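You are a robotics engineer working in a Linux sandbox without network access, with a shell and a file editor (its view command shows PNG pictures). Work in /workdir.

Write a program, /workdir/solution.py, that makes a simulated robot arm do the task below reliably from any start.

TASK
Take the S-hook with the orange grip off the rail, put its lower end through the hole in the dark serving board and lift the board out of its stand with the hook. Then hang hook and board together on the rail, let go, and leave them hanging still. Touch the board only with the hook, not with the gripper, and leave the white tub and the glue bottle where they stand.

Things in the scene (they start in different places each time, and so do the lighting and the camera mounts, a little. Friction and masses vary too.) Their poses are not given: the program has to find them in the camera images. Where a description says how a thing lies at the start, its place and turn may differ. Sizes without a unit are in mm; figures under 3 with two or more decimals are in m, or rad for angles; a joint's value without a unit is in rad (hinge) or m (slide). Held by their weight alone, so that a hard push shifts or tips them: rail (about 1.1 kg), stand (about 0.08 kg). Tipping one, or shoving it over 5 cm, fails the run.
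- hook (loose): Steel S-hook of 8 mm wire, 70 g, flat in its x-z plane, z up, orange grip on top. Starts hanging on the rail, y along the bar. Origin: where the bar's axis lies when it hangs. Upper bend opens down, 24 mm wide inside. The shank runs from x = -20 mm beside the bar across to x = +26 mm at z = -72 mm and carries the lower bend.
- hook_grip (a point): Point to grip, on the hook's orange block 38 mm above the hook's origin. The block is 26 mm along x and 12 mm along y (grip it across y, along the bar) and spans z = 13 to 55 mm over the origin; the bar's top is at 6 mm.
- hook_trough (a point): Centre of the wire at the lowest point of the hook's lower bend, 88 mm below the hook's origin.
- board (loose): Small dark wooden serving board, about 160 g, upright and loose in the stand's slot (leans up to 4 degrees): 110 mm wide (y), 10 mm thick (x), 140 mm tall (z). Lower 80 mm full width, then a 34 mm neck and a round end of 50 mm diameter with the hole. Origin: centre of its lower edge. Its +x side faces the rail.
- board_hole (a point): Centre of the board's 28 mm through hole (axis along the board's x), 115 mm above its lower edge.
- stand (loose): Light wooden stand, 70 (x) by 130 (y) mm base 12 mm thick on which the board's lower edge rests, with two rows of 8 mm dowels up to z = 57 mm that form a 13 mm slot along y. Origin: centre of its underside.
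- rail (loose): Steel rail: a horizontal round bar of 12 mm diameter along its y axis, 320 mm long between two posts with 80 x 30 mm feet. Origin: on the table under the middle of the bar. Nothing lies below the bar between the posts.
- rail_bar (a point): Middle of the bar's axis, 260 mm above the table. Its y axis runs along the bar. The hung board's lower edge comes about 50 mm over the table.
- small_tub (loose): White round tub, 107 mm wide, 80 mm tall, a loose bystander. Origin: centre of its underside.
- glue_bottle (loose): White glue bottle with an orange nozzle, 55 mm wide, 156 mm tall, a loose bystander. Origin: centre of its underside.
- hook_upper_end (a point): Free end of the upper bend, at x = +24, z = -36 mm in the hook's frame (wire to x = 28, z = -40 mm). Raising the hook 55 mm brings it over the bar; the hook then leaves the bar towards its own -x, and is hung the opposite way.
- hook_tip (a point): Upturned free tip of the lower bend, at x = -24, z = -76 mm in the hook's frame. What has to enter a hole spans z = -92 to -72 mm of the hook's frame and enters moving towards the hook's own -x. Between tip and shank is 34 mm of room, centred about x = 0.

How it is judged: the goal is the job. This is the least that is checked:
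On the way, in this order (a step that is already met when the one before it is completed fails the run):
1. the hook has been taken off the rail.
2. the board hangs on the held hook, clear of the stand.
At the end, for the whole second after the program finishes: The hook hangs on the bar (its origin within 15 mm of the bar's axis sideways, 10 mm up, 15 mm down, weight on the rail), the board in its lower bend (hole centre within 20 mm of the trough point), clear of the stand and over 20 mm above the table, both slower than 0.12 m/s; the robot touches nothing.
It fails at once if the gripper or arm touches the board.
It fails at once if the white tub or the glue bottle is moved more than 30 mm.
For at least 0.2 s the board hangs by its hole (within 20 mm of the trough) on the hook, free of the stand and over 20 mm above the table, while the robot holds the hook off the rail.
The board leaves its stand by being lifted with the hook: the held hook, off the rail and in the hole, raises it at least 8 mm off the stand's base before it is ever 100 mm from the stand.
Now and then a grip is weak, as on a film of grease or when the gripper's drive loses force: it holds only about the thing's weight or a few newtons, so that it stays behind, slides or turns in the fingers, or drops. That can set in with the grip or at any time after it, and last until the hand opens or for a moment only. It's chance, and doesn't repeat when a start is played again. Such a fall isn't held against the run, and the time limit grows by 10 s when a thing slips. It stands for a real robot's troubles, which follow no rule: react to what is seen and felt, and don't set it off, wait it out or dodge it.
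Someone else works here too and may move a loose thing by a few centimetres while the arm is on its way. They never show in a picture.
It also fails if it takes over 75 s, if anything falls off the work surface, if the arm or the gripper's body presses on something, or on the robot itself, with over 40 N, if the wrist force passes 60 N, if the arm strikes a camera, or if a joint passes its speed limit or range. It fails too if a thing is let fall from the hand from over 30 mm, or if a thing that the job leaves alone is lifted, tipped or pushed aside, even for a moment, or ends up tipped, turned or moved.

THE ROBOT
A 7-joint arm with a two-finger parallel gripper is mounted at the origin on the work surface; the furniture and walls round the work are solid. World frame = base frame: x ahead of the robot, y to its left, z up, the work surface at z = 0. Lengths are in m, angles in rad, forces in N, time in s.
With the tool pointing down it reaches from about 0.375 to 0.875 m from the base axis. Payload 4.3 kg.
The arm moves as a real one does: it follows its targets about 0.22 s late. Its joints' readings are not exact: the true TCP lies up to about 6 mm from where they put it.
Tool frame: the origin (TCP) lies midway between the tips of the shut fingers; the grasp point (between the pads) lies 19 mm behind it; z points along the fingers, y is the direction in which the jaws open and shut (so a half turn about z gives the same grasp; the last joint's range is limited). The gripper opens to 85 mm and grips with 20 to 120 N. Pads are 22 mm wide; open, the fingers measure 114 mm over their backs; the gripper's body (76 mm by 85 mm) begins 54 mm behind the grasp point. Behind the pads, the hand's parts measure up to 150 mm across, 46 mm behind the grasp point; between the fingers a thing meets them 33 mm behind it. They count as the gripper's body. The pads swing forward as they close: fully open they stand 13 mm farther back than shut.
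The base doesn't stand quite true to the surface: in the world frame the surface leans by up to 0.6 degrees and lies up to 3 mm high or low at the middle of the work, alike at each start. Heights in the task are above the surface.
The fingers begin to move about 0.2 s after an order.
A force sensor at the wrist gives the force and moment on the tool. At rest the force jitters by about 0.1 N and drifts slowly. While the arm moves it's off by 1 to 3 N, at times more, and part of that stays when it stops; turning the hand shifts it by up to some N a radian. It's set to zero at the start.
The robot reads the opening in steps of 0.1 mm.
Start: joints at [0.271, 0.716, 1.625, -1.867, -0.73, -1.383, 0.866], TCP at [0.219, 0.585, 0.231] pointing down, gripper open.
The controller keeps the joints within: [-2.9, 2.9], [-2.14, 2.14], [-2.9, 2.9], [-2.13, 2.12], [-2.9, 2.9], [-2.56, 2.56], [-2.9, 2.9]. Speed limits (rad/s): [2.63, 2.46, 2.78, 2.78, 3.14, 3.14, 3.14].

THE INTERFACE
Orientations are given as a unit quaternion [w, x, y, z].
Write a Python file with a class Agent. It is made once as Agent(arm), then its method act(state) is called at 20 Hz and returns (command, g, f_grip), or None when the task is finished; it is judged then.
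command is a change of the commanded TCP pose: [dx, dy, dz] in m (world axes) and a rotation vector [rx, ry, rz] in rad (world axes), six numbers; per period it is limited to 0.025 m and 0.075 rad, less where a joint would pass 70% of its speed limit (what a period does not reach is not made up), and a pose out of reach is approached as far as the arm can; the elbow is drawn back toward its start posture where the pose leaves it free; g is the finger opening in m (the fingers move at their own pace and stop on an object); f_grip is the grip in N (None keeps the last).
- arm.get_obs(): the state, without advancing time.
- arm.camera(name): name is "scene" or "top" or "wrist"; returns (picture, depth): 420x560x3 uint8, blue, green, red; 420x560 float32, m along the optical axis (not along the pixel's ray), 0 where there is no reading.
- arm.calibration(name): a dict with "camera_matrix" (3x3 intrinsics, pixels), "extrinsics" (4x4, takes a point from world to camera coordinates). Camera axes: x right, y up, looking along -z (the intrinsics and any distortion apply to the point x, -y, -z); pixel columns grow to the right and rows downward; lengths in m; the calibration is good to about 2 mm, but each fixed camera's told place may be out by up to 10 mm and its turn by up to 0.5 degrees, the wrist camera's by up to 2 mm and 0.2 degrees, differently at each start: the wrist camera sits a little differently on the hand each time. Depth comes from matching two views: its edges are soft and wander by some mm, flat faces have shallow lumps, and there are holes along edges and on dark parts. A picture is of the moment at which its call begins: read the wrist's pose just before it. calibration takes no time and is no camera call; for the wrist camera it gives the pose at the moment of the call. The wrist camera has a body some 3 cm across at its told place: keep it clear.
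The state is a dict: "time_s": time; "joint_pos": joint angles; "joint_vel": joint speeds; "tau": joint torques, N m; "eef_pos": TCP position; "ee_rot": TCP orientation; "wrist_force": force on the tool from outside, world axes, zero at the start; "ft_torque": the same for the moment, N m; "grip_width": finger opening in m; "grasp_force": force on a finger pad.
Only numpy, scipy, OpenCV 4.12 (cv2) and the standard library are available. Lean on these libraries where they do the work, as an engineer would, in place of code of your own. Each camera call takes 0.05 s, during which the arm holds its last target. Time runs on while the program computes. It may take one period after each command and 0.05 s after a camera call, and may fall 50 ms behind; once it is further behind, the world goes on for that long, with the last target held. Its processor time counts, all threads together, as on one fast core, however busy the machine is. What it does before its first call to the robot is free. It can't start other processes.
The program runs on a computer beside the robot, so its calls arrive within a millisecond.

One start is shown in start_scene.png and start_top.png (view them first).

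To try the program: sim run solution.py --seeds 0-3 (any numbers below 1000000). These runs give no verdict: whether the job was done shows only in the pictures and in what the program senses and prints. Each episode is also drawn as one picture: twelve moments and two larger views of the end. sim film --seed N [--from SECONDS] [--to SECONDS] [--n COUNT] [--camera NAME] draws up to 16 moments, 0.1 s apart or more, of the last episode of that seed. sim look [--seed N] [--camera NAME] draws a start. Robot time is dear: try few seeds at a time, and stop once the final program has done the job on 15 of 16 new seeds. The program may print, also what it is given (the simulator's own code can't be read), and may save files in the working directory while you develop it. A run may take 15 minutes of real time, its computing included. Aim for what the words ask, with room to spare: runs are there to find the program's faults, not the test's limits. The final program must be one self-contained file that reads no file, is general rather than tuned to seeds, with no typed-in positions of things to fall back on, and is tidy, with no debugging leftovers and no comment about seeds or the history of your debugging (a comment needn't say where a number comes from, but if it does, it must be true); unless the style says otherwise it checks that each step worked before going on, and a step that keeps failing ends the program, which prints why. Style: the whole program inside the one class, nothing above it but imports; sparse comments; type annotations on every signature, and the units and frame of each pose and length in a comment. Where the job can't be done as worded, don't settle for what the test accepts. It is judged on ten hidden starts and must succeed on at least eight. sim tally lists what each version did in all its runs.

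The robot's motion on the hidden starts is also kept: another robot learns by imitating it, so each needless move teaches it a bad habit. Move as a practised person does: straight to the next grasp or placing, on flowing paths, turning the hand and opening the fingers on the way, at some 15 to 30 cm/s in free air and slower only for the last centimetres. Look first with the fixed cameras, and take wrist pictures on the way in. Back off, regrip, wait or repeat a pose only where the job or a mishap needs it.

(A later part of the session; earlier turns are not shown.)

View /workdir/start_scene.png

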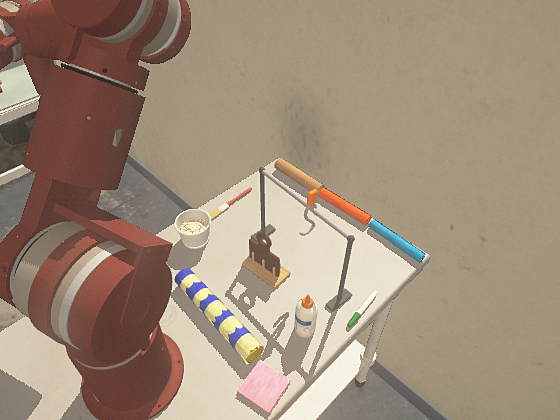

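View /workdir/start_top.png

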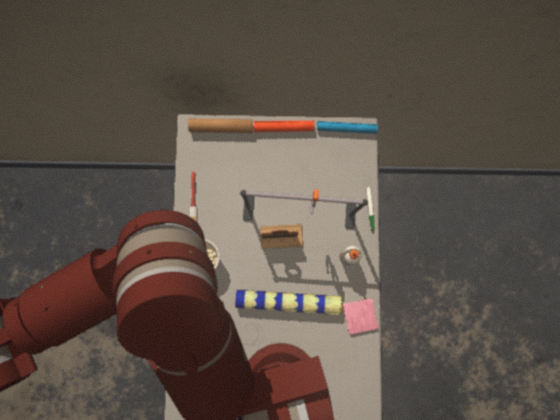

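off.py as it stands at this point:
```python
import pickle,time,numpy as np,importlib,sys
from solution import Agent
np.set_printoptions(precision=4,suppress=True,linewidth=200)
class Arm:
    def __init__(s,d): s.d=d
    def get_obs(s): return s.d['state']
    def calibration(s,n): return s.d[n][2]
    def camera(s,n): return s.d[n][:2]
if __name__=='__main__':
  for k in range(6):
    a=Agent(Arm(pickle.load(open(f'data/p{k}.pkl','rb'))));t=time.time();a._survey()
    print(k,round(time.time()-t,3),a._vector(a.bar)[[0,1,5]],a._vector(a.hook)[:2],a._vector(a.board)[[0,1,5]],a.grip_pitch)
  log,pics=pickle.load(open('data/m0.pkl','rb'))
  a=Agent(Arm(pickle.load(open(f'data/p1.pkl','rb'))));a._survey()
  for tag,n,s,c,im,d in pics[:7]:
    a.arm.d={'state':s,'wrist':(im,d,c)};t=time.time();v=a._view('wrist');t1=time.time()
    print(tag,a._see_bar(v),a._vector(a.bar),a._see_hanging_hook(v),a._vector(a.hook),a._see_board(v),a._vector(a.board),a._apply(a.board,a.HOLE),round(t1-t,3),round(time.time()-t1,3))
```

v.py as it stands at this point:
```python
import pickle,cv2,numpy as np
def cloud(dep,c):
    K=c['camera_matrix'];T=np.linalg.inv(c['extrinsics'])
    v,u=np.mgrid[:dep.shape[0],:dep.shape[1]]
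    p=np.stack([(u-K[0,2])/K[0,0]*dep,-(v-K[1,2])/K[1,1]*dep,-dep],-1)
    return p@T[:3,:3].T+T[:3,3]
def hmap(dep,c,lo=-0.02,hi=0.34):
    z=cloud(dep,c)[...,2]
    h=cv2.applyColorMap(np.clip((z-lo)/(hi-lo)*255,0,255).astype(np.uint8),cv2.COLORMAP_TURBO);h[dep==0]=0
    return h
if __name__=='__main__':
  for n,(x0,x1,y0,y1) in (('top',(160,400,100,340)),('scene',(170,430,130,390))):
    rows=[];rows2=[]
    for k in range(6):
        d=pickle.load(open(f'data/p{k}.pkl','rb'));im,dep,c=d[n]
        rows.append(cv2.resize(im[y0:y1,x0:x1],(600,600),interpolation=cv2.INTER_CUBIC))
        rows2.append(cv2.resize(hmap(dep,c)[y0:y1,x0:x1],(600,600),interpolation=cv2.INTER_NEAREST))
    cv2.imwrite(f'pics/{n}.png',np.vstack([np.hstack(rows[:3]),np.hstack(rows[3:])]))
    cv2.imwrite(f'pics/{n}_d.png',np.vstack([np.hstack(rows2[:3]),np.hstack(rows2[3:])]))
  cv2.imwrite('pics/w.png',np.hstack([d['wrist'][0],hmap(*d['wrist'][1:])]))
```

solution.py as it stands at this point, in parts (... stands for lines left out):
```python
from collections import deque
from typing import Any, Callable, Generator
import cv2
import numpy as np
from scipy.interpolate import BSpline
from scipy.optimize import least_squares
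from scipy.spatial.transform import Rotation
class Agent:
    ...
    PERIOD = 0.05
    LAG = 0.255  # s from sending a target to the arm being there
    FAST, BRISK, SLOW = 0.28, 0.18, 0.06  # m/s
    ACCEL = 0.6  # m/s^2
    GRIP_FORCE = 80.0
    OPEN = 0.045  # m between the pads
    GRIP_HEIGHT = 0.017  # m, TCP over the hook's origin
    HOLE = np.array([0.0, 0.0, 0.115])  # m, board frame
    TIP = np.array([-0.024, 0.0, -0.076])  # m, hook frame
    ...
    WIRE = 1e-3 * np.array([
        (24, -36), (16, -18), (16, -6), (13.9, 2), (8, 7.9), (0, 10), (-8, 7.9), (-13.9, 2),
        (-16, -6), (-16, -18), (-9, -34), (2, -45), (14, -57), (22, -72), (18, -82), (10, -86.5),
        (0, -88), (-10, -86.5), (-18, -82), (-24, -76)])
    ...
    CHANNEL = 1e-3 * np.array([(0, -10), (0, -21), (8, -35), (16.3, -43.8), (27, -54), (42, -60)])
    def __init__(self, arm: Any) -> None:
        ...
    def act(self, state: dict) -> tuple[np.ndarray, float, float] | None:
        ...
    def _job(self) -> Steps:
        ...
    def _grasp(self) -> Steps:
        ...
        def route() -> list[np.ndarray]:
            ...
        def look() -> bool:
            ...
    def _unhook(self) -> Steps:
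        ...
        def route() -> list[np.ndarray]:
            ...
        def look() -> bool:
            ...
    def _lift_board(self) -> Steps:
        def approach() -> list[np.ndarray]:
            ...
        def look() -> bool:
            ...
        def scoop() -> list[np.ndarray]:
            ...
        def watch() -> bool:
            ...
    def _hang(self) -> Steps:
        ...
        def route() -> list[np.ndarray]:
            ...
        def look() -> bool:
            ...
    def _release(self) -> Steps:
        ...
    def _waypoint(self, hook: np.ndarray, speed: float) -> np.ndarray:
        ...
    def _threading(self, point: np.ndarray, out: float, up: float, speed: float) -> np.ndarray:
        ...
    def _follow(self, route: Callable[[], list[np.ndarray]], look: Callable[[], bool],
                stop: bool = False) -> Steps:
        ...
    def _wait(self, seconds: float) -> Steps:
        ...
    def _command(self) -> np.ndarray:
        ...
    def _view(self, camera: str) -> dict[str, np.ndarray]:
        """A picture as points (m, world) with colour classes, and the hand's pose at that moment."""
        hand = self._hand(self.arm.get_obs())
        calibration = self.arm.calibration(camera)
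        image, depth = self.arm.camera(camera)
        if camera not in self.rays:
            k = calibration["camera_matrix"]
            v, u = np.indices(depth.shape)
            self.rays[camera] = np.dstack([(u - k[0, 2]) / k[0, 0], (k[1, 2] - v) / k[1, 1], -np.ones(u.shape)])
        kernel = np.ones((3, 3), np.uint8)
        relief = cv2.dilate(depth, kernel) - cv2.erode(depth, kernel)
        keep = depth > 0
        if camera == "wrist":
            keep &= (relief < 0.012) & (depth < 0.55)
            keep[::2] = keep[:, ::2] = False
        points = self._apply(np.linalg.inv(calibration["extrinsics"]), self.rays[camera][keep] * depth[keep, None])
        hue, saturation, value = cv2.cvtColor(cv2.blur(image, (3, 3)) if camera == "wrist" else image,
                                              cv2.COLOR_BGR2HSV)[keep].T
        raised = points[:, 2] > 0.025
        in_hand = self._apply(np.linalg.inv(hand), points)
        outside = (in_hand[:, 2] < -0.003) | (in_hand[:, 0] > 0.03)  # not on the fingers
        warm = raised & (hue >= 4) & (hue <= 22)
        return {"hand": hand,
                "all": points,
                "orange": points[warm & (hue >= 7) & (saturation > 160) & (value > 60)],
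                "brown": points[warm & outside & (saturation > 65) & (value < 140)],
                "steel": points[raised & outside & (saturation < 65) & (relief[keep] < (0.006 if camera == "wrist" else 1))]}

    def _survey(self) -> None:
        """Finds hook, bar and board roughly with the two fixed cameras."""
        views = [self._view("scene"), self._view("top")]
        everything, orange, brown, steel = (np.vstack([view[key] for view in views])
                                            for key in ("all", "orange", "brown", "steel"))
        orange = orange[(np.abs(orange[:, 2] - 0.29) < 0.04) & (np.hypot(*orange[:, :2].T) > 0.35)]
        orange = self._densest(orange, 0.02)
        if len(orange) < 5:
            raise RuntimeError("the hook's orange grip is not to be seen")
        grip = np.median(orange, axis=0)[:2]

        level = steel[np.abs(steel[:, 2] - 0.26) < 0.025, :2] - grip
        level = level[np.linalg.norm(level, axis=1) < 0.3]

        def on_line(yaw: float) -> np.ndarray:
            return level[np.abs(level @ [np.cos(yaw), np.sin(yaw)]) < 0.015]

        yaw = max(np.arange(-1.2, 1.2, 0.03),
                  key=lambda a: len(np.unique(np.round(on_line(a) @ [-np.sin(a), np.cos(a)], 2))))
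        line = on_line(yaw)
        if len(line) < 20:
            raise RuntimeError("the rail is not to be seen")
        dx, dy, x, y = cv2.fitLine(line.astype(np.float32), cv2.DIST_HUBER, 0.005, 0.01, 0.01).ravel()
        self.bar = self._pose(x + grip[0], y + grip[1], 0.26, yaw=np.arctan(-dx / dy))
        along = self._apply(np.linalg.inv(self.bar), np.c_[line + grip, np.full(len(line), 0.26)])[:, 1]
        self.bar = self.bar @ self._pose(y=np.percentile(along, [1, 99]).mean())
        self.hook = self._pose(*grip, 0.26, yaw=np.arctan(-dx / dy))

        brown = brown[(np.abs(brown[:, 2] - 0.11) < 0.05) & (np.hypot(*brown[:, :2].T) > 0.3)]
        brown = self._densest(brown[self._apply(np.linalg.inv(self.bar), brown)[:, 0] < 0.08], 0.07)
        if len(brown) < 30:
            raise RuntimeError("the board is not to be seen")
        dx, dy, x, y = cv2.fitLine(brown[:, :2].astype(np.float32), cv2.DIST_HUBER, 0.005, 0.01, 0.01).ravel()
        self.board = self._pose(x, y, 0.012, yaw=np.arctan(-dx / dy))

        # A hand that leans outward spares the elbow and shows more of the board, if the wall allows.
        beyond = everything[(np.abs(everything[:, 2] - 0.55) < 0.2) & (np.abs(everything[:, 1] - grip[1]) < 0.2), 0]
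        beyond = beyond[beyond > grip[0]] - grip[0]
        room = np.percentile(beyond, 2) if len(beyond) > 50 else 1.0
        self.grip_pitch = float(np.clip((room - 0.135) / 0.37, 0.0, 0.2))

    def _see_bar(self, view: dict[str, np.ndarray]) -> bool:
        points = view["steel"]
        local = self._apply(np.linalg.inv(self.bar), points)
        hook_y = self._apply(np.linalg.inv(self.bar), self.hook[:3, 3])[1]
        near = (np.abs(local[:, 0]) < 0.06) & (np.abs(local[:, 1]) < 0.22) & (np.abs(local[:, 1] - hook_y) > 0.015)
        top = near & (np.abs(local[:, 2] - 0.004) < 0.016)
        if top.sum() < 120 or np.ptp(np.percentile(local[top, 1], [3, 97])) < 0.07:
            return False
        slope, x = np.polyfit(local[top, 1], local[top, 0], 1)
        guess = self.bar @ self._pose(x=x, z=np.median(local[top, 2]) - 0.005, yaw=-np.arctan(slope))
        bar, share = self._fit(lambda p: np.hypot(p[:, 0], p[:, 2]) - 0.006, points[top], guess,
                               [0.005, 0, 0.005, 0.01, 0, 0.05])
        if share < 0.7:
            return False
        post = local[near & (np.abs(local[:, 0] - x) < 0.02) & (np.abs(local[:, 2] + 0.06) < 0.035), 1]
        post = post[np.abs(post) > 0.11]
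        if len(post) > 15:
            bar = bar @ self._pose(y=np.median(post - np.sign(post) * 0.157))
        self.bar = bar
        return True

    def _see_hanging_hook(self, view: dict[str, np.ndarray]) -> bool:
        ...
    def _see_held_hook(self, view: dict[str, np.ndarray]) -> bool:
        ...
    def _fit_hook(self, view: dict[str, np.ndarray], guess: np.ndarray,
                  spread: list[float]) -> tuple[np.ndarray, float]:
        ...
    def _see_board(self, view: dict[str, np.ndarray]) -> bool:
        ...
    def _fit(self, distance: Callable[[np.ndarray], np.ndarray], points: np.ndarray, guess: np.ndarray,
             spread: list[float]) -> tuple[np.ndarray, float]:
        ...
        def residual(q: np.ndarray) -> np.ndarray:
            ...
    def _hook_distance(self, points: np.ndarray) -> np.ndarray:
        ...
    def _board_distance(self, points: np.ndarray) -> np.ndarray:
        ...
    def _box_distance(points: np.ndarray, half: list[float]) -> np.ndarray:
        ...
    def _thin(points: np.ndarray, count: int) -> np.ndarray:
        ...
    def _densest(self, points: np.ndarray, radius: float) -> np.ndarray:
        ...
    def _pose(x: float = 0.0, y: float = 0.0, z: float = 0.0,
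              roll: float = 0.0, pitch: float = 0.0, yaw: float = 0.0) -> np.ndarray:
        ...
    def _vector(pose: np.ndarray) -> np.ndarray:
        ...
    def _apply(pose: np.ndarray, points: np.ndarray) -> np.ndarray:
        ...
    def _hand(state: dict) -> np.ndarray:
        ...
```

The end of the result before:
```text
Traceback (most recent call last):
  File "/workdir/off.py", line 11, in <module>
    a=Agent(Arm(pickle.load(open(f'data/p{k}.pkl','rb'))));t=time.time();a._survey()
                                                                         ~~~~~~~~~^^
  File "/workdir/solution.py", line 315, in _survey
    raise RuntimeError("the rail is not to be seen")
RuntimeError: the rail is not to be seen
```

```bash
cd /workdir; sed -i 's/outside = (in_hand\[:, 2\] < -0.003) | (in_hand\[:, 0\] > 0.03)  # not on the fingers/outside = (np.abs(in_hand - [0, 0, 0.06]) > [0.025, 0.08, 0.063]).any(axis=1)  # not on the fingers/' solution.py; OMP_NUM_THREADS=1 python3 off.py
```

```text
0 0.189 [ 0.6012  0.1225 -0.5125] [0.578  0.0903] [ 0.4049  0.0907 -0.4044] 0.2
1 0.144 [ 0.6766 -0.08   -0.005 ] [ 0.6727 -0.0753] [ 0.5021  0.0216 -0.0408] 0.1125077031343652
2 0.139 [ 0.7981  0.2024 -0.5318] [0.6619 0.1061] [0.5359 0.0708 0.1355] 0.1352395316401902
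3 0.145 [ 0.7624 -0.0687  0.8111] [0.6563 0.0336] [ 0.4901 -0.001   0.3106] 0.1463127786700384
4 0.139 [ 0.5956  0.0625 -0.0833] [0.5903 0.0408] [ 0.497   0.0604 -0.2475] 0.2
5 0.116 [ 0.8433  0.037  -0.0933] [ 0.6447 -0.0525] [0.3937 0.1262 0.4835] 0.18009051731791278
a False [ 0.6766 -0.08    0.26    0.      0.     -0.005 ] False [ 0.6727 -0.0753  0.26    0.      0.     -0.005 ] False [ 0.5021  0.0216  0.012   0.      0.     -0.0408] [0.5021 0.0216 0.127 ] 0.011 0.001
b True [ 0.6747 -0.08    0.2646  0.0173  0.      0.0379] True [ 0.6743 -0.0679  0.2648  0.0173  0.0147  0.0381] True [ 0.5103  0.0362  0.0174  0.     -0.0229 -0.0213] [0.5076 0.0363 0.1324] 0.008 0.08
c True [ 0.6753 -0.08    0.2648  0.0159  0.0001  0.0331] True [ 0.675  -0.0686  0.265   0.0159  0.037   0.0337] True [ 0.5092  0.0347  0.0173 -0.0005  0.0006  0.0017] [0.5093 0.0348 0.1323] 0.011 0.045
d True [ 0.675  -0.08    0.2642  0.0192  0.0002  0.0282] True [ 0.6747 -0.069   0.2644  0.0192  0.0402  0.0289] True [ 0.5101  0.0355  0.017  -0.0005 -0.0109 -0.0109] [0.5089 0.0356 0.132 ] 0.012 0.041
e True [ 0.6748 -0.08    0.2642  0.0165  0.      0.0362] False [ 0.6747 -0.069   0.2644  0.0192  0.0402  0.0289] True [ 0.5091  0.0348  0.0169 -0.0004 -0.0074 -0.0257] [0.5082 0.0348 0.1319] 0.012 0.022
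f False [ 0.6748 -0.08    0.2642  0.0165  0.      0.0362] False [ 0.6747 -0.069   0.2644  0.0192  0.0402  0.0289] True [ 0.509   0.0332  0.017  -0.0004 -0.009  -0.0194] [0.5079 0.0332 0.132 ] 0.013 0.014
g False [ 0.6748 -0.08    0.2642  0.0165  0.      0.0362] False [ 0.6747 -0.069   0.2644  0.0192  0.0402  0.0289] True [ 0.5095  0.0323  0.0167 -0.0004 -0.0146 -0.0188] [0.5078 0.0324 0.1317] 0.013 0.014
```

```bash
cd /workdir; python3 - <<'E'
s=open('solution.py').read()
a=s.index("        # A hand that leans outward");b=s.index("    def _see_bar")
blk=s[a:b];s=s[:a].rstrip()+"\n\n"+s[b:]
s=s.replace("        level = steel[np.abs(steel[:, 2] - 0.26) < 0.025, :2] - grip\n        level = level[np.linalg.norm(level, axis=1) < 0.3]",
blk+"        level = steel[np.abs(steel[:, 2] - 0.26) < 0.025, :2] - grip\n        level = level[(np.linalg.norm(level, axis=1) < 0.3) & (level[:, 0] < room - 0.04)]")
open('solution.py','w').write(s)
E
cat > devtail.py <<'E'

import pickle as _pk, time as _tm, os as _os
_Base=Agent
class _Arm:
    def __init__(s,arm): s.arm=arm; s.pics=[]
    def get_obs(s): return s.arm.get_obs()
    def calibration(s,n): return s.arm.calibration(n)
    def camera(s,n):
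        st=s.arm.get_obs();c=s.arm.calibration(n);im,d=s.arm.camera(n);s.pics.append((n,st,c,im,d));return im,d
class Agent(_Base):
    def __init__(self,arm):
        super().__init__(_Arm(arm)); self.log=[]; self.ev=[]; self.phase=''
    def act(self,state):
        t=_tm.process_time()
        try: r=super().act(state)
        except Exception:
            import traceback; print(traceback.format_exc()); r=None
        g=self.steps;ph=[]
        while g is not None and hasattr(g,'gi_code'): ph.append(g.gi_code.co_name); g=g.gi_yieldfrom
        ph='/'.join(ph[1:])
        self.log.append(dict(s=state,goal=self.goal.copy(),lost=self.lost.copy(),held=self.held.copy(),bar=self.bar.copy(),hook=self.hook.copy(),board=self.board.copy(),ph=ph,cpu=_tm.process_time()-t,cmd=r,npic=len(self.arm.pics)))
        if r is None:
            key='%08x'%(int(abs(self.arm.pics[0][2]['extrinsics'][0,3])*1e9)%2**32)
            _pk.dump((self.log,self.arm.pics,self.ev),open(f'/workdir/data/r_{key}.pkl','wb')); print('KEY',key)
        return r
    def _fit(self,distance,points,guess,spread):
        r=super()._fit(distance,points,guess,spread)
        self.ev.append((len(self.arm.pics)-1,distance.__name__,len(points),r[0],r[1])); return r
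E
cat > run.sh <<'E'
#!/bin/bash
cd /workdir; cat solution.py ${2:-devtail.py} > dev.py; sim run dev.py --seeds $1 | tee out.txt
python3 - <<'P'
import re,os
for m in re.finditer(r'seed (\d+): (?:(?!\nseed ).)*?KEY (\w+)',open('/workdir/out.txt').read(),re.S): os.replace(f'/workdir/data/r_{m[2]}.pkl',f'/workdir/data/s{m[1]}.pkl')
P
E
chmod +x run.sh
cat > lg.py <<'E'
import pickle,sys,numpy as np
from solution import Agent as A
np.set_printoptions(precision=1,suppress=True,linewidth=250,floatmode='fixed')
log,pics,ev=pickle.load(open(f'data/s{sys.argv[1]}.pkl','rb'))
t0,t1=(float(sys.argv[2]),float(sys.argv[3])) if len(sys.argv)>2 else (0,99)
U=np.array([1e3]*3+[57.3]*3);last=0
for l in log:
    s=l['s']
    if l['npic']==last: continue
    last=l['npic']
    if not t0<=s['time_s']<=t1: continue
    h=A._hand(s);hb=A._vector(np.linalg.inv(l['bar'])@h@l['held'])*U
    tip=(A._apply(h@l['held'],A.TIP)-A._apply(l['board'],A.HOLE))@l['board'][:3,:3]*1e3
    print(f"{s['time_s']:5.2f} {last-1:3d} {l['ph'][1:9]:8s} c{l['cpu']*1e3:3.0f} hk/bar",hb[[0,1,2,4]],'tip',tip,'held',(A._vector(l['held'])*U)[[0,1,2,4]],'bar',(A._vector(l['bar'])*U)[[0,2,5]],'hole',A._apply(l['board'],A.HOLE)*1e3,(A._vector(l['board'])*U)[4:],'F',s['wrist_force'],f"{s['grasp_force']:.0f} {s['grip_width']*1e3:.1f}",' '.join(f'{e[1][1:3]}{e[2]}:{e[4]:.2f}' for e in ev if e[0]==last-1))
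E
cat > sp.py <<'E'
import pickle,sys,numpy as np,cv2
from v import hmap
log,pics,ev=pickle.load(open(f'data/s{sys.argv[1]}.pkl','rb'))
t=[]
for i in map(int,sys.argv[2].split(',')):
    n,s,c,im,d=pics[i];im=im.copy();cv2.putText(im,f"{i} {s['time_s']:.2f}",(5,20),0,0.7,(0,255,0),2);t.append(im)
    if len(sys.argv)>3:t.append(hmap(d,c))
while len(t)%3:t.append(t[0]*0)
cv2.imwrite('pics/sp.png',np.vstack([np.hstack(t[i:i+3]) for i in range(0,len(t),3)]))
E
OMP_NUM_THREADS=1 python3 off.py | head -6; ./run.sh 3; python3 lg.py 3
```

```text
0 0.195 [ 0.6012  0.1225 -0.5125] [0.578  0.0903] [ 0.4049  0.0907 -0.4044] 0.2
1 0.135 [ 0.6766 -0.08   -0.005 ] [ 0.6727 -0.0753] [ 0.5021  0.0216 -0.0408] 0.1125077031343652
2 0.149 [ 0.6579  0.0651 -0.1739] [0.6619 0.1061] [0.5359 0.0708 0.1355] 0.1352395316401902
3 0.13 [0.6429 0.087  0.278 ] [0.6563 0.0336] [ 0.4901 -0.001   0.3106] 0.1463127786700384
4 0.13 [ 0.5956  0.0625 -0.0833] [0.5903 0.0408] [ 0.497   0.0604 -0.2475] 0.2
seed 3: stopped at 12.90 s: the program stopped with an error, or used up its computing time (12.9 s)
  peaks (forces smoothed over 0.04 s; joint_speed as a share of its limit): {'wrist_N': 2.88, 'joint_speed': 0.32}
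  printed:
    Traceback (most recent call last):
      File "/workdir/dev.py", line 500, in act
        _pk.dump((self.log,self.arm.pics,self.ev),open(f'/workdir/data/r_{key}.pkl','wb')); print('KEY',key)
        ~~~~~~~~^^^^^^^^^^^^^^^^^^^^^^^^^^^^^^^^^^^^^^^^^^^^^^^^^^^^^^^^^^^^^^^^^^^^^^^^^^
    OSError: [Errno 27] File too large
seed 3 drawn, picture: /workdir/pics/film_9_3.png
1 run
Traceback (most recent call last):
  File "/workdir/off.py", line 11, in <module>
    a=Agent(Arm(pickle.load(open(f'data/p{k}.pkl','rb'))));t=time.time();a._survey()
                                                                         ~~~~~~~~~^^
  File "/workdir/solution.py", line 321, in _survey
    raise RuntimeError("the rail is not to be seen")
RuntimeError: the rail is not to be seen
Traceback (most recent call last):
  File "/workdir/lg.py", line 4, in <module>
    log,pics,ev=pickle.load(open(f'data/s{sys.argv[1]}.pkl','rb'))
                            ~~~~^^^^^^^^^^^^^^^^^^^^^^^^^^^^^^^^^
FileNotFoundError: [Errno 2] No such file or directory: 'data/s3.pkl'
```

```bash
cd /workdir; ls -la data/r_*; rm data/r_*; cat > t.py <<'E'
from off import *
import cv2
T=[]
for k in range(6):
    a=Agent(Arm(pickle.load(open(f'data/p{k}.pkl','rb'))))
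    I=np.full((600,600,3),255,np.uint8)
    for n,col in(('scene',(255,0,0)),('top',(0,0,255))):
        v=a._view(n);p=v['all'];p=p[abs(p[:,2]-0.25)<0.04]
        for q in p:cv2.circle(I,(int(300-q[1]*1000),int(900-q[0]*1000)),1,(180,180,180),-1)
        p=v['steel'];p=p[abs(p[:,2]-0.26)<0.025]
        for q in p:cv2.circle(I,(int(300-q[1]*1000),int(900-q[0]*1000)),1,col,-1)
    T.append(I)
cv2.imwrite('pics/t.png',np.vstack([np.hstack(T[:3]),np.hstack(T[3:])]))
E
python3 t.py
```

View /workdir/pics/t.png

View /workdir/pics/film_9_3.png

```text
-rw-r--r-- 1 agent agent 67108864 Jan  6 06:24 data/r_14a8113b.pkl
```

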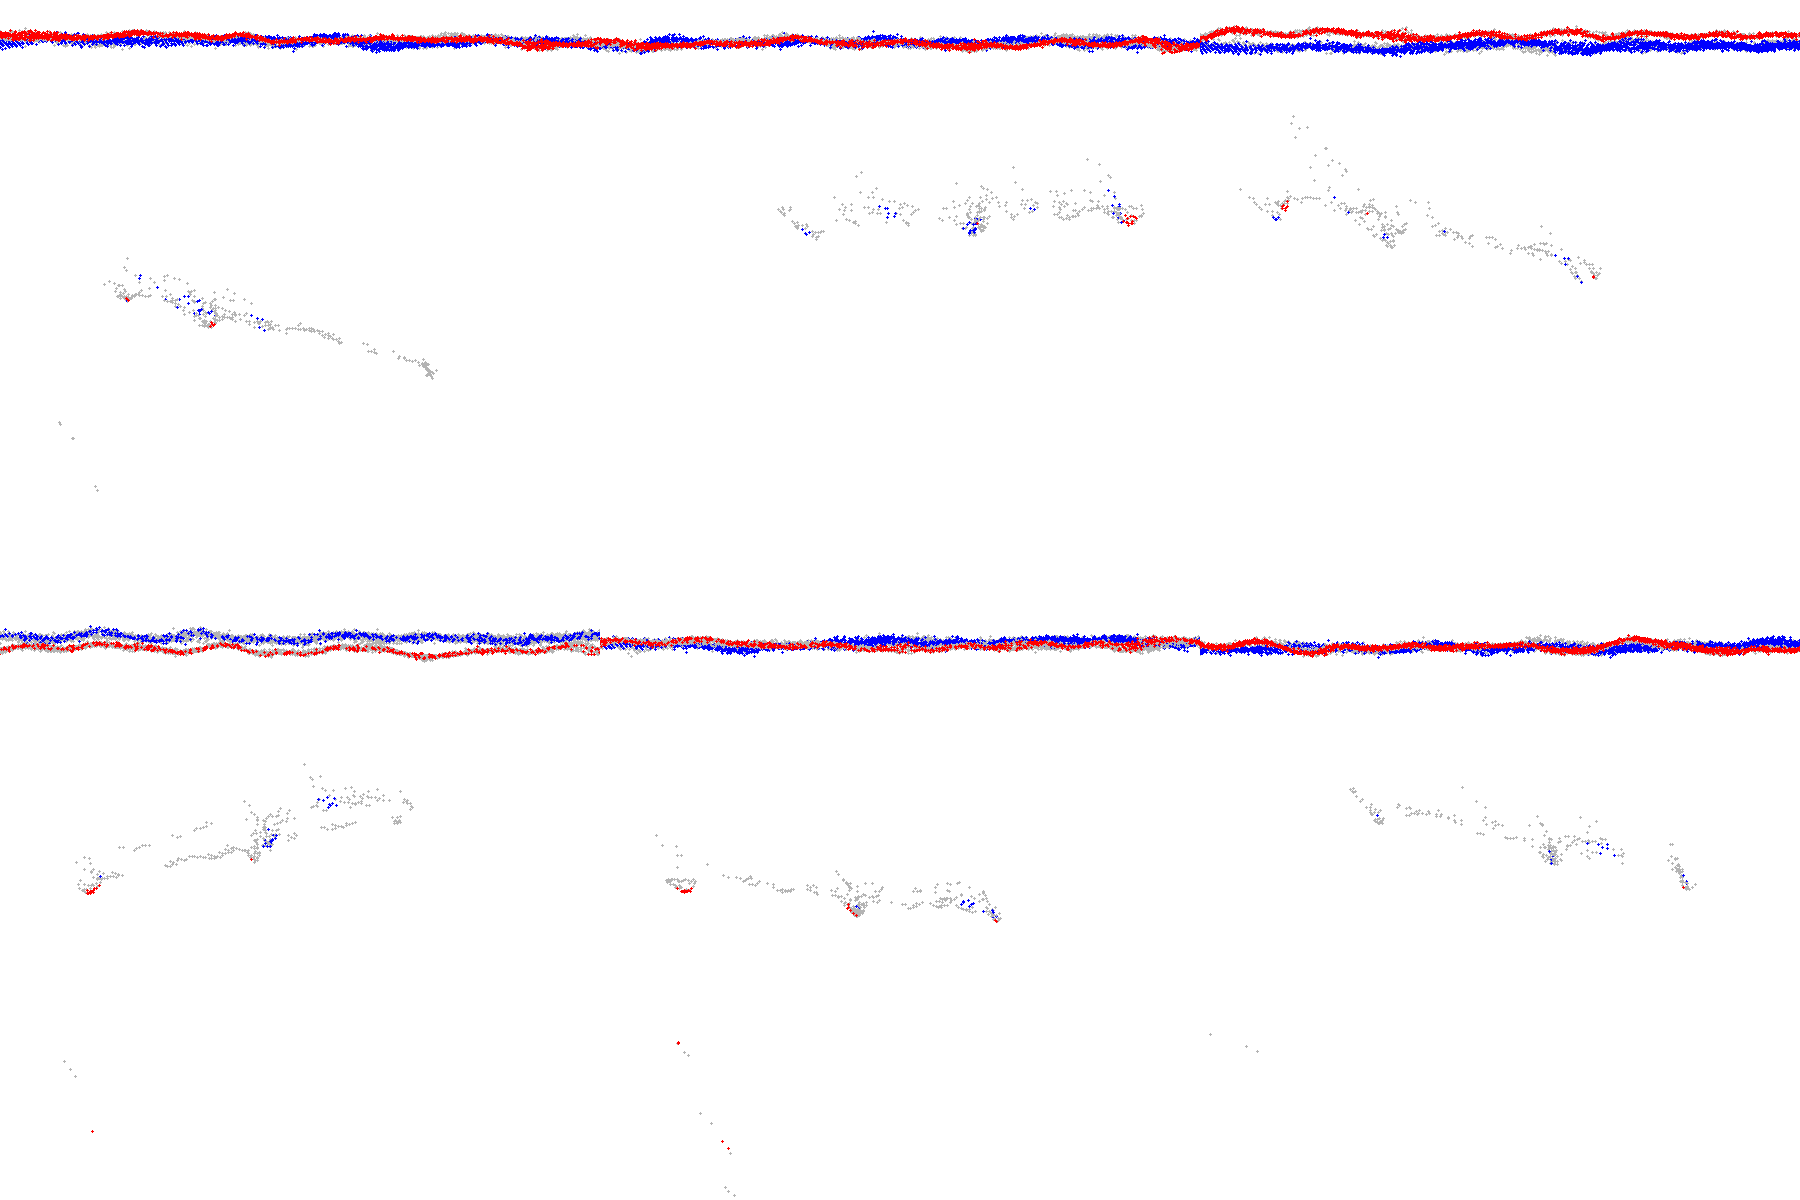

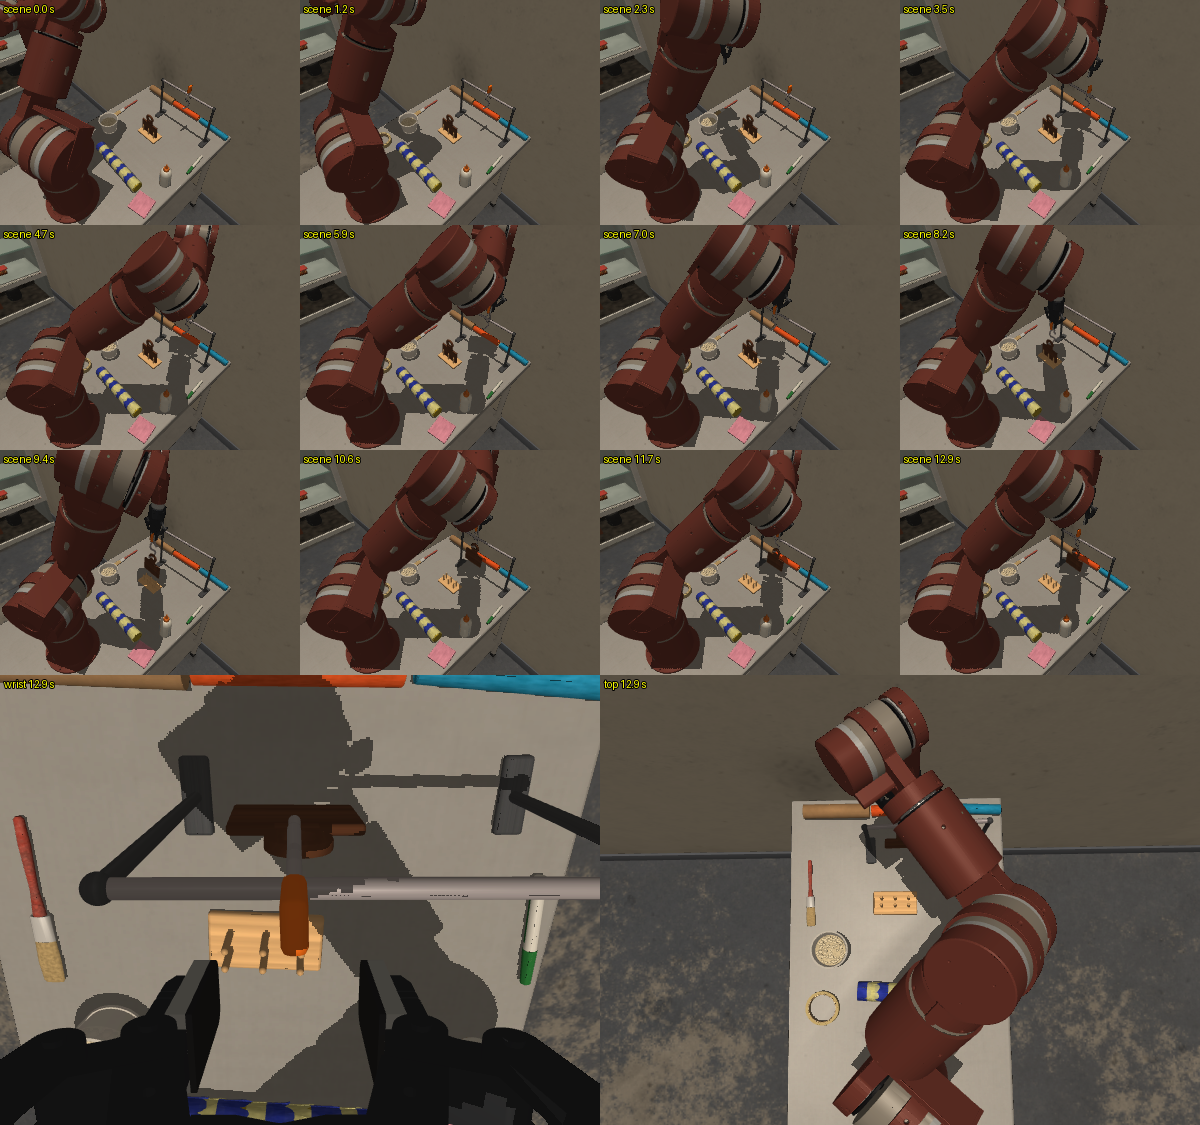

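```bash
cd /workdir; python3 - <<'E'
s=open('solution.py').read()
s=s.replace('''        level = steel[np.abs(steel[:, 2] - 0.26) < 0.025, :2] - grip
        level = level[(np.linalg.norm(level, axis=1) < 0.3) & (level[:, 0] < room - 0.04)]
''','''        # Depth on the thin bar reads long, so its rays are cut at the bar's known height.
        level = []
        for view in views:
            points, eye = view["all"], view["eye"]
            rays = points[(np.abs(points[:, 2] - 0.245) < 0.03) & (points[:, 0] < grip[0] + room - 0.03)] - eye
            level.append((eye + rays * (0.26 - eye[2]) / rays[:, 2:])[:, :2] - grip)
        level = np.vstack(level)
        level = level[np.linalg.norm(level, axis=1) < 0.3]
''')
s=s.replace("< 0.015]\n\n        yaw","< 0.02]\n\n        yaw")
s=s.replace('''everything, orange, brown, steel = (np.vstack([view[key] for view in views])
                                            for key in ("all", "orange", "brown", "steel"))''','''everything, orange, brown = (np.vstack([view[key] for view in views]) for key in ("all", "orange", "brown"))''')
s=s.replace('''        points = self._apply(np.linalg.inv(calibration["extrinsics"]), self''','''        mount = np.linalg.inv(calibration["extrinsics"])
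        points = self._apply(mount, self''').replace('''"all": points,''','''"eye": mount[:3, 3],
                "all": points,''').replace('(relief[keep] < (0.006 if camera == "wrist" else 1))','(relief[keep] < 0.006)')
open('solution.py','w').write(s)
s=open('devtail.py').read()
s=s.replace("_pk.dump((self.log,self.arm.pics,self.ev),open(f'/workdir/data/r_{key}.pkl','wb')); print","""_os.makedirs(f'/workdir/data/r_{key}',exist_ok=True);_pk.dump((self.log,self.ev),open(f'/workdir/data/r_{key}/log','wb'))
            for i in range(0,len(self.arm.pics),25): _pk.dump(self.arm.pics[i:i+25],open(f'/workdir/data/r_{key}/p{i:04d}','wb'))
            print""")
open('devtail.py','w').write(s)
s=open('run.sh').read()
s=s.replace("import re,os","import re,os,shutil").replace("os.replace(f'/workdir/data/r_{m[2]}.pkl',f'/workdir/data/s{m[1]}.pkl')","shutil.rmtree(f'/workdir/data/s{m[1]}',ignore_errors=True);os.replace(f'/workdir/data/r_{m[2]}',f'/workdir/data/s{m[1]}')")
open('run.sh','w').write(s)
open('ld.py','w').write('''import pickle,glob
def load(s,pics=True):
    log,ev=pickle.load(open(f'/workdir/data/s{s}/log','rb'))
    return log,[p for f in sorted(glob.glob(f'/workdir/data/s{s}/p*')) for p in pickle.load(open(f,'rb'))] if pics else None,ev
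''')
for f,p in(('lg.py',False),('sp.py',True)):
    s=open(f).read().replace("log,pics,ev=pickle.load(open(f'data/s{sys.argv[1]}.pkl','rb'))",f"from ld import load\nlog,pics,ev=load(sys.argv[1],{p})");open(f,'w').write(s)
s=open('devtail.py').read()
open('devwall.py','w').write(s+'''    def _unhook(self):
        self.arm.camera('top')
        return (yield from super()._unhook())
''')
E
df -h /workdir | tail -1; OMP_NUM_THREADS=1 python3 off.py | head -6; ./run.sh 22 devwall.py; python3 lg.py 22
```

```text
/dev/vda        252G  2.6G   79G   4% /
0 0.189 [ 0.5626  0.0126 -0.2535] [0.578  0.0903] [ 0.4049  0.0907 -0.4044] 0.2
1 0.129 [ 0.6735 -0.0672  0.0212] [ 0.6727 -0.0753] [ 0.5021  0.0216 -0.0408] 0.1125077031343652
2 0.139 [ 0.6562  0.067  -0.2619] [0.6619 0.1061] [0.5359 0.0708 0.1355] 0.1352395316401902
3 0.135 [0.649  0.0497 0.2545] [0.6563 0.0336] [ 0.4901 -0.001   0.3106] 0.1463127786700384
4 0.137 [ 0.594   0.0555 -0.109 ] [0.5903 0.0408] [ 0.497   0.0604 -0.2475] 0.2
5 0.108 [ 0.6478 -0.0393 -0.2129] [ 0.6447 -0.0525] [0.3937 0.1262 0.4835] 0.18009051731791278
seed 22: ran (14.75 s)
  peaks (forces smoothed over 0.04 s; joint_speed as a share of its limit): {'wrist_N': 16.89, 'joint_speed': 0.27}
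  printed:
    KEY 13f1a677
seed 22 drawn, picture: /workdir/pics/film_10_22.png
1 run
 0.00   1 grasp/_f c259 hk/bar [-428.9  600.0  -46.0   -4.9] tip [-463.1  408.0    9.2] held [  1.5   0.0 -16.9  -4.9] bar [681.4 260.0   3.2] hole [447.1  -1.3 127.0] [  0.0 -26.4] F [0.0 0.0 0.0] 0 85.4 
 0.20   2 grasp/_f c 21 hk/bar [-428.9  600.0  -46.0   -4.9] tip [-463.0  408.0    9.2] held [  1.5   0.0 -16.9  -4.9] bar [681.4 260.0   3.2] hole [447.1  -1.3 127.0] [  0.0 -26.4] F [-0.1 -0.0 -0.2] 0 85.4 
 0.40   3 grasp/_f c 22 hk/bar [-425.8  596.9  -43.3   -4.8] tip [-459.2  406.7   12.0] held [  1.5   0.0 -16.9  -4.9] bar [681.4 260.0   3.2] hole [447.1  -1.3 127.0] [  0.0 -26.4] F [-0.7 -0.4 -0.9] 0 73.2 
 0.60   4 grasp/_f c 29 hk/bar [-411.0  580.2  -26.3   -4.8] tip [-438.9  399.5   28.9] held [  1.5   0.0 -16.9  -4.9] bar [681.4 260.0   3.2] hole [447.1  -1.3 127.0] [  0.0 -26.4] F [ 0.2  2.3 -0.0] 0 45.5 
 0.80   5 grasp/_f c 30 hk/bar [-384.1  549.2   -2.0   -4.6] tip [-401.0  385.4   53.3] held [  1.5   0.0 -16.9  -4.9] bar [681.4 260.0   3.2] hole [447.1  -1.3 127.0] [  0.0 -26.4] F [-1.7  1.6 -1.7] 0 45.0 
 1.00   6 grasp/_f c 20 hk/bar [-355.4  511.3   20.9   -4.0] tip [-358.3  365.9   76.4] held [  1.5   0.0 -16.9  -4.9] bar [681.4 260.0   3.2] hole [447.1  -1.3 127.0] [  0.0 -26.4] F [ 0.6  0.8 -2.0] 0 45.0 
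 1.20   7 grasp/_f c 30 hk/bar [-325.7  475.0   44.0   -3.6] tip [-316.1  348.6   99.6] held [  1.5   0.0 -16.9  -4.9] bar [681.4 260.0   3.2] hole [447.1  -1.3 127.0] [  0.0 -26.4] F [ 1.2  0.3 -1.8] 0 45.0 
 1.40   8 grasp/_f c 20 hk/bar [-295.1  439.1   65.7   -3.3] tip [-273.6  332.4  121.4] held [  1.5   0.0 -16.9  -4.9] bar [681.4 260.0   3.2] hole [447.1  -1.3 127.0] [  0.0 -26.4] F [-0.0  2.7 -0.9] 0 45.0 
 1.60   9 grasp/_f c 24 hk/bar [-264.1  402.2   84.4   -2.9] tip [-230.3  315.7  140.3] held [  1.5   0.0 -16.9  -4.9] bar [681.4 260.0   3.2] hole [447.1  -1.3 127.0] [  0.0 -26.4] F [ 0.5  0.7 -1.1] 0 45.0 
 1.80  10 grasp/_f c 58 hk/bar [-232.7  365.2  100.3   -2.6] tip [-213.9  273.0  159.2] held [  1.5   0.0 -16.9  -4.9] bar [681.4 260.0   3.2] hole [456.5   7.0 121.1] [  0.8 -30.6] F [-1.2  3.6 -0.7] 0 45.0 bo351:0.99
 2.00  11 grasp/_f c 41 hk/bar [-202.3  329.2  113.7   -2.4] tip [-169.4  257.7  176.6] held [  1.5   0.0 -16.9  -4.9] bar [681.4 260.0   3.2] hole [456.3   7.8 121.5] [ -0.4 -31.2] F [-1.3  0.2 -0.5] 0 45.0 bo293:0.97
 2.20  12 grasp/_f c 25 hk/bar [-166.3  289.1  120.1   -1.9] tip [-119.3  245.6  182.8] held [  1.5   0.0 -16.9  -4.9] bar [681.4 260.0   3.2] hole [456.3   7.8 121.5] [ -0.4 -31.2] F [-0.1 -0.1 -0.1] 0 45.0 
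 2.40  13 grasp/_f c 28 hk/bar [-132.1  249.7  120.4   -1.5] tip [-71.0 233.1 182.9] held [  1.5   0.0 -16.9  -4.9] bar [681.4 260.0   3.2] hole [456.3   7.8 121.5] [ -0.4 -31.2] F [0.6 0.5 1.1] 0 45.0 
 2.60  14 grasp/_f c 28 hk/bar [-99.1 210.1 118.1  -1.1] tip [-23.2 219.9 180.4] held [  1.5   0.0 -16.9  -4.9] bar [681.4 260.0   3.2] hole [456.3   7.8 121.5] [ -0.4 -31.2] F [-2.6  1.4 -0.0] 0 45.0 
 2.80  15 grasp/_f c 68 hk/bar [-71.7 174.0 110.9  -0.6] tip [ 24.1 206.8 175.6] held [  1.5   0.0 -16.9  -4.9] bar [689.0 259.4   4.0] hole [456.3   7.8 121.5] [ -0.4 -31.2] F [-0.6  2.1 -0.2] 0 45.0 la732:0.97 ho327:1.00
 3.00  16 grasp/_f c 47 hk/bar [-40.8 130.9 103.7  -0.1] tip [ 72.3 191.2 167.8] held [  1.5   0.0 -16.9  -4.9] bar [689.3 260.2   3.9] hole [456.3   7.8 121.5] [ -0.4 -31.2] F [-2.2  0.7 -0.7] 0 45.0 la1025:0.98 ho264:1.00
 3.20  17 grasp/_f c 66 hk/bar [-11.4  92.1  91.9   1.5] tip [110.1 184.2 156.2] held [  1.5   0.0 -16.9  -4.9] bar [688.8 260.7   4.0] hole [456.3   7.8 121.5] [ -0.4 -31.2] F [-0.5  1.4 -0.2] 0 45.0 la1261:0.99 ho254:1.00
 3.40  18 grasp/_f c 60 hk/bar [-1.6 83.1 75.7  2.1] tip [122.3 182.4 140.3] held [  1.5   0.0 -16.9  -4.9] bar [688.7 260.8   3.9] hole [456.3   7.8 121.5] [ -0.4 -31.2] F [ 0.0  0.7 -0.7] 0 45.0 la1439:0.98 ho288:0.99
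 3.60  19 grasp/_f c 61 hk/bar [ 0.7 87.8 51.4  1.7] tip [122.1 187.3 116.0] held [  1.5   0.0 -16.9  -4.9] bar [688.8 260.9   4.0] hole [456.3   7.8 121.5] [ -0.4 -31.2] F [-0.6 -0.8  1.6] 0 45.0 la1644:0.97 ho295:1.00
 3.80  20 grasp/_f c 80 hk/bar [-0.3 85.1 19.7  2.0] tip [124.2 176.3  85.6] held [  1.5   0.0 -16.9  -4.9] bar [688.4 261.3   3.9] hole [460.3   9.5 123.4] [  0.9 -29.1] F [-0.6 -0.3 -1.0] 0 45.0 la2181:0.97 ho390:1.00 bo160:1.00
 4.70  22 unhook/_ c 68 hk/bar [-0.6 83.4 -0.1  1.7] tip [125.3 175.0  66.0] held [  0.0  -0.7 -16.2  -5.1] bar [688.3 261.5   3.9] hole [460.3   9.5 123.4] [  0.9 -29.1] F [1.3 1.2 6.0] 78 11.1 
 4.90  23 unhook/_ c 53 hk/bar [-0.6 83.2 -0.0  1.8] tip [125.4 174.8  66.0] held [  0.1  -0.9 -16.1  -5.1] bar [688.3 261.5   3.9] hole [460.3   9.5 123.4] [  0.9 -29.1] F [1.5 1.2 6.9] 78 11.1 ho400:1.00
 5.10  24 unhook/_ c 47 hk/bar [-0.9 82.1  0.7  1.9] tip [125.7 173.5  66.7] held [  0.1  -0.9 -16.1  -5.1] bar [688.3 261.5   3.9] hole [460.3   9.5 123.4] [  0.9 -29.1] F [-0.1  0.5 -1.3] 78 11.1 ho400:1.00
 5.30  25 unhook/_ c 46 hk/bar [ 0.8 80.3 14.8  1.9] tip [127.8 172.9  80.9] held [ -0.1  -1.0 -16.1  -5.0] bar [688.3 261.5   3.9] hole [460.3   9.5 123.4] [  0.9 -29.1] F [ 0.2  1.1 -2.3] 78 11.1 ho400:1.00
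 5.50  26 unhook/_ c 54 hk/bar [-2.8 86.5 30.7  1.7] tip [121.5 176.1  96.7] held [  0.1  -0.9 -16.0  -5.0] bar [688.3 261.5   3.9] hole [460.3   9.5 123.4] [  0.9 -29.1] F [-0.1  1.1 -0.0] 78 11.1 ho400:1.00
 5.70  27 unhook/_ c 58 hk/bar [-8.2 88.4 42.1  1.5] tip [115.9 174.8 107.9] held [  0.1  -0.4 -16.1  -5.0] bar [688.3 261.5   3.9] hole [460.3   9.5 123.4] [  0.9 -29.1] F [-1.2  0.6 -1.6] 78 11.1 ho400:1.00
 5.90  28 unhook/_ c 62 hk/bar [-18.5  83.5  48.6   1.7] tip [109.9 164.8 114.4] held [  0.1  -0.7 -16.2  -5.1] bar [688.3 261.5   3.9] hole [460.3   9.5 123.4] [  0.9 -29.1] F [ 0.8  0.6 -0.5] 78 11.1 ho400:1.00
 6.20  29 lift_boa c 65 hk/bar [-34.3  82.4  59.0   1.8] tip [ 97.4 155.1 124.3] held [  0.1  -0.6 -16.2  -5.1] bar [689.0 261.1   4.0] hole [460.3   9.5 123.4] [  0.9 -29.1] F [ 0.5  0.4 -0.6] 78 11.1 ho400:1.00 la1897:0.97
 6.40  30 lift_boa c 81 hk/bar [-48.0  79.8  60.0   1.5] tip [ 87.9 150.2 121.7] held [  0.1  -0.7 -16.2  -5.1] bar [689.0 261.1   4.1] hole [457.8  10.9 123.5] [ -1.2 -31.8] F [-0.9  0.6 -0.5] 78 11.1 ho400:1.00 la2074:0.99 bo289:1.00
 6.60  31 lift_boa c 86 hk/bar [-70.7  63.6  51.3   1.2] tip [ 77.9 125.6 113.8] held [  0.1  -0.9 -16.2  -5.2] bar [689.2 261.6   4.0] hole [458.1  10.6 123.5] [ -0.8 -31.3] F [1.5 0.7 1.0] 78 11.1 ho400:1.00 la2607:0.98 bo520:0.98
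 6.80  32 lift_boa c 78 hk/bar [-102.5   38.6   37.8    0.9] tip [66.0 89.1 99.3] held [  0.1  -0.9 -16.1  -5.1] bar [689.2 261.6   4.0] hole [458.4  10.6 124.1] [ -0.9 -30.7] F [-2.0 -0.8  0.7] 78 11.1 ho400:1.00 bo624:0.99
 7.00  33 lift_boa c 70 hk/bar [-134.7   13.0   22.0    0.5] tip [51.8 53.7 83.1] held [ -0.0  -0.8 -16.1  -5.0] bar [689.2 261.6   4.0] hole [459.2  10.2 124.2] [ -0.9 -31.5] F [ 0.6 -0.2  0.0] 78 11.1 ho400:1.00 bo596:0.99
 7.20  34 lift_boa c 78 hk/bar [-164.4  -10.3    2.1   -0.1] tip [40.1 20.6 62.6] held [  0.1  -0.9 -16.2  -5.0] bar [689.2 261.6   4.0] hole [459.5   9.6 124.5] [ -0.7 -31.0] F [ 0.2 -0.2 -0.6] 78 11.1 ho400:1.00 bo569:0.99
 7.40  35 lift_boa c 74 hk/bar [-182.2  -23.0  -18.1   -0.4] tip [31.5  1.4 42.7] held [  0.0  -1.0 -16.2  -4.9] bar [689.2 261.6   4.0] hole [460.7   9.8 124.3] [ -0.3 -31.5] F [ 0.9  0.1 -0.2] 78 11.1 ho400:1.00 bo581:1.00
 7.70  36 lift_boa c 61 hk/bar [-193.1  -21.8  -52.4   -0.3] tip [21.3 -2.3  8.5] held [  0.0  -0.8 -16.1  -5.0] bar [689.2 261.6   4.0] hole [460.7   9.8 124.3] [ -0.3 -31.5] F [1.1 1.4 0.3] 78 11.1 ho400:1.00
 7.90  37 lift_boa c 41 hk/bar [-206.3  -14.6  -62.0   -0.1] tip [ 6.0 -4.1 -0.8] held [  0.1  -0.6 -16.1  -5.0] bar [689.2 261.6   4.0] hole [460.7   9.8 124.3] [ -0.3 -31.5] F [ 0.3 -0.0 -0.5] 78 11.1 ho400:1.00
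 8.10  38 lift_boa c 38 hk/bar [-213.9   -7.0  -58.8   -0.5] tip [-4.0 -2.5  2.3] held [  0.1  -0.8 -16.1  -5.0] bar [689.2 261.6   4.0] hole [460.7   9.8 124.3] [ -0.3 -31.5] F [-0.2  0.7 -0.1] 78 11.1 ho400:1.00
 8.30  39 lift_boa c 49 hk/bar [-222.5    0.3  -54.8   -0.5] tip [-15.2  -1.5   6.5] held [  0.2  -0.6 -16.2  -5.1] bar [689.2 261.6   4.0] hole [460.7   9.8 124.3] [ -0.3 -31.5] F [ 0.9  0.3 -0.2] 78 11.1 ho400:1.00
 8.50  40 lift_boa c 62 hk/bar [-228.7    6.9  -47.2   -0.3] tip [-24.3   0.2  14.3] held [  0.0  -0.7 -16.0  -4.9] bar [689.2 261.6   4.0] hole [460.7   9.8 124.3] [ -0.3 -31.5] F [-0.4  0.7 -1.1] 78 11.1 ho400:1.00
 8.70  41 lift_boa c 64 hk/bar [-228.8    9.7  -33.6   -0.3] tip [-25.8   2.1  28.0] held [  0.1  -0.8 -16.0  -4.9] bar [689.2 261.6   4.0] hole [460.7   9.8 124.3] [ -0.3 -31.5] F [-0.0  1.0 -1.8] 78 11.1 ho400:1.00
 8.90  42 lift_boa c 43 hk/bar [-227.6    8.7  -16.4   -0.4] tip [-23.8   2.1  45.1] held [  0.1  -0.7 -16.1  -4.9] bar [689.2 261.6   4.0] hole [460.7   9.8 124.3] [ -0.3 -31.5] F [ 0.0 -0.4 -1.8] 78 11.1 ho400:1.00
 9.10  43 hang/_fo c 43 hk/bar [-228.0    7.6    7.6   -0.5] tip [-23.2   0.7  69.0] held [  0.0  -1.0 -16.1  -4.9] bar [689.2 261.6   4.0] hole [460.7   9.8 124.3] [ -0.3 -31.5] F [ 0.2 -0.2 -1.9] 78 11.1 ho400:1.00
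 9.30  44 hang/_fo c 40 hk/bar [-220.5    6.3   28.5   -0.7] tip [-15.7   3.3  89.8] held [  0.0  -0.9 -16.1  -4.9] bar [689.2 261.6   4.0] hole [460.7   9.8 124.3] [ -0.3 -31.5] F [-0.3  1.3 -2.7] 78 11.1 ho400:1.00
 9.50  45 hang/_fo c 47 hk/bar [-199.3    4.8   38.5   -0.4] tip [ 2.3 12.3 99.7] held [  0.0  -0.7 -16.1  -4.9] bar [689.2 261.6   4.0] hole [460.7   9.8 124.3] [ -0.3 -31.5] F [ 2.4  1.4 -0.9] 78 11.1 ho400:1.00
 9.70  46 hang/_fo c 43 hk/bar [-174.2    5.2   43.4   -0.2] tip [ 22.7  25.4 104.6] held [  0.1  -0.8 -16.2  -5.1] bar [689.2 261.6   4.0] hole [460.7   9.8 124.3] [ -0.3 -31.5] F [ 0.0  1.3 -1.4] 78 11.1 ho400:1.00
 9.90  47 hang/_fo c 70 hk/bar [-148.3    4.8   48.4   -0.1] tip [ 44.4  37.7 109.6] held [  0.0  -0.6 -16.1  -5.0] bar [689.2 261.6   4.0] hole [460.7   9.8 124.3] [ -0.3 -31.5] F [-0.3  1.1 -1.4] 78 11.1 ho400:1.00
10.10  48 hang/_fo c 68 hk/bar [-122.0    4.0   53.0    0.1] tip [ 67.0  50.1 114.0] held [ -0.0  -0.9 -16.0  -4.9] bar [689.2 261.6   4.0] hole [460.7   9.8 124.3] [ -0.3 -31.5] F [ 2.1  1.4 -1.8] 78 11.1 ho400:1.00
10.30  49 hang/_fo c 82 hk/bar [-97.2   3.4  56.3   0.1] tip [ 89.7  63.1 117.6] held [  0.0  -0.8 -16.1  -4.9] bar [690.9 261.9   4.1] hole [460.7   9.8 124.3] [ -0.3 -31.5] F [ 0.4 -0.2 -1.4] 78 11.1 ho400:1.00 la1318:1.00
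10.50  50 hang/_fo c 75 hk/bar [-71.5   2.9  59.7   0.0] tip [111.8  75.8 120.6] held [ -0.0  -0.9 -16.1  -4.9] bar [690.7 261.7   4.0] hole [460.7   9.8 124.3] [ -0.3 -31.5] F [ 0.8  1.7 -1.8] 78 11.1 ho400:1.00 la2472:1.00
10.70  51 hang/_fo c 79 hk/bar [-52.1   2.6  60.6   0.0] tip [127.8  86.6 121.3] held [  0.1  -0.9 -16.1  -4.9] bar [690.5 261.6   4.1] hole [460.7   9.8 124.3] [ -0.3 -31.5] F [ 0.2  0.7 -2.6] 78 11.1 ho400:0.99 la2367:1.00
10.90  52 hang/_fo c 49 hk/bar [-36.4   4.3  58.9  -0.3] tip [139.8  96.9 119.4] held [  0.1  -0.7 -16.2  -5.0] bar [690.2 261.6   4.1] hole [460.7   9.8 124.3] [ -0.3 -31.5] F [-1.8  0.4 -1.6] 78 11.1 ho400:1.00 la2186:1.00
11.10  53 hang/_fo c 53 hk/bar [-25.3   5.1  53.4  -0.1] tip [148.2 103.8 114.0] held [  0.1  -1.0 -16.2  -4.9] bar [690.0 261.6   4.1] hole [460.7   9.8 124.3] [ -0.3 -31.5] F [-0.1  1.4 -1.8] 78 11.1 ho400:0.99 la2184:1.00
11.30  54 hang/_fo c 74 hk/bar [-16.0   6.4  45.8  -0.0] tip [154.7 109.9 106.4] held [  0.1  -0.8 -16.3  -4.9] bar [689.8 261.6   4.0] hole [460.7   9.8 124.3] [ -0.3 -31.5] F [-1.3  0.3 -2.6] 78 11.1 ho400:1.00 la2237:1.00
11.50  55 hang/_fo c 69 hk/bar [-8.2  6.7 37.1 -0.3] tip [160.9 115.1  97.6] held [  0.0  -0.8 -16.2  -5.1] bar [689.8 261.6   4.0] hole [460.7   9.8 124.3] [ -0.3 -31.5] F [-0.0  1.0 -3.1] 78 11.1 ho400:0.99 la2264:1.00
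11.70  56 hang/_fo c 64 hk/bar [-3.7  3.1 26.5  0.1] tip [165.9 114.8  87.2] held [  0.0  -0.8 -16.1  -4.9] bar [689.7 261.8   4.0] hole [460.7   9.8 124.3] [ -0.3 -31.5] F [ 0.3 -0.1 -1.7] 78 11.1 ho400:0.99 la2457:1.00
11.90  57 hang/_fo c 47 hk/bar [ 2.3  4.0 16.2 -0.2] tip [170.5 119.0  76.9] held [  0.1  -0.9 -16.1  -5.0] bar [689.7 261.9   3.9] hole [460.7   9.8 124.3] [ -0.3 -31.5] F [ 0.0 -0.4 -0.4] 78 11.1 ho400:1.00 la2583:1.00
13.40  58          c 20 hk/bar [ 0.1  5.7 79.0 -0.1] tip [168.5 118.3 139.8] held [  0.1  -0.9 -16.1  -5.0] bar [689.7 261.9   3.9] hole [460.7   9.8 124.3] [ -0.3 -31.5] F [-0.5  0.9  0.2] 0 45.0
```

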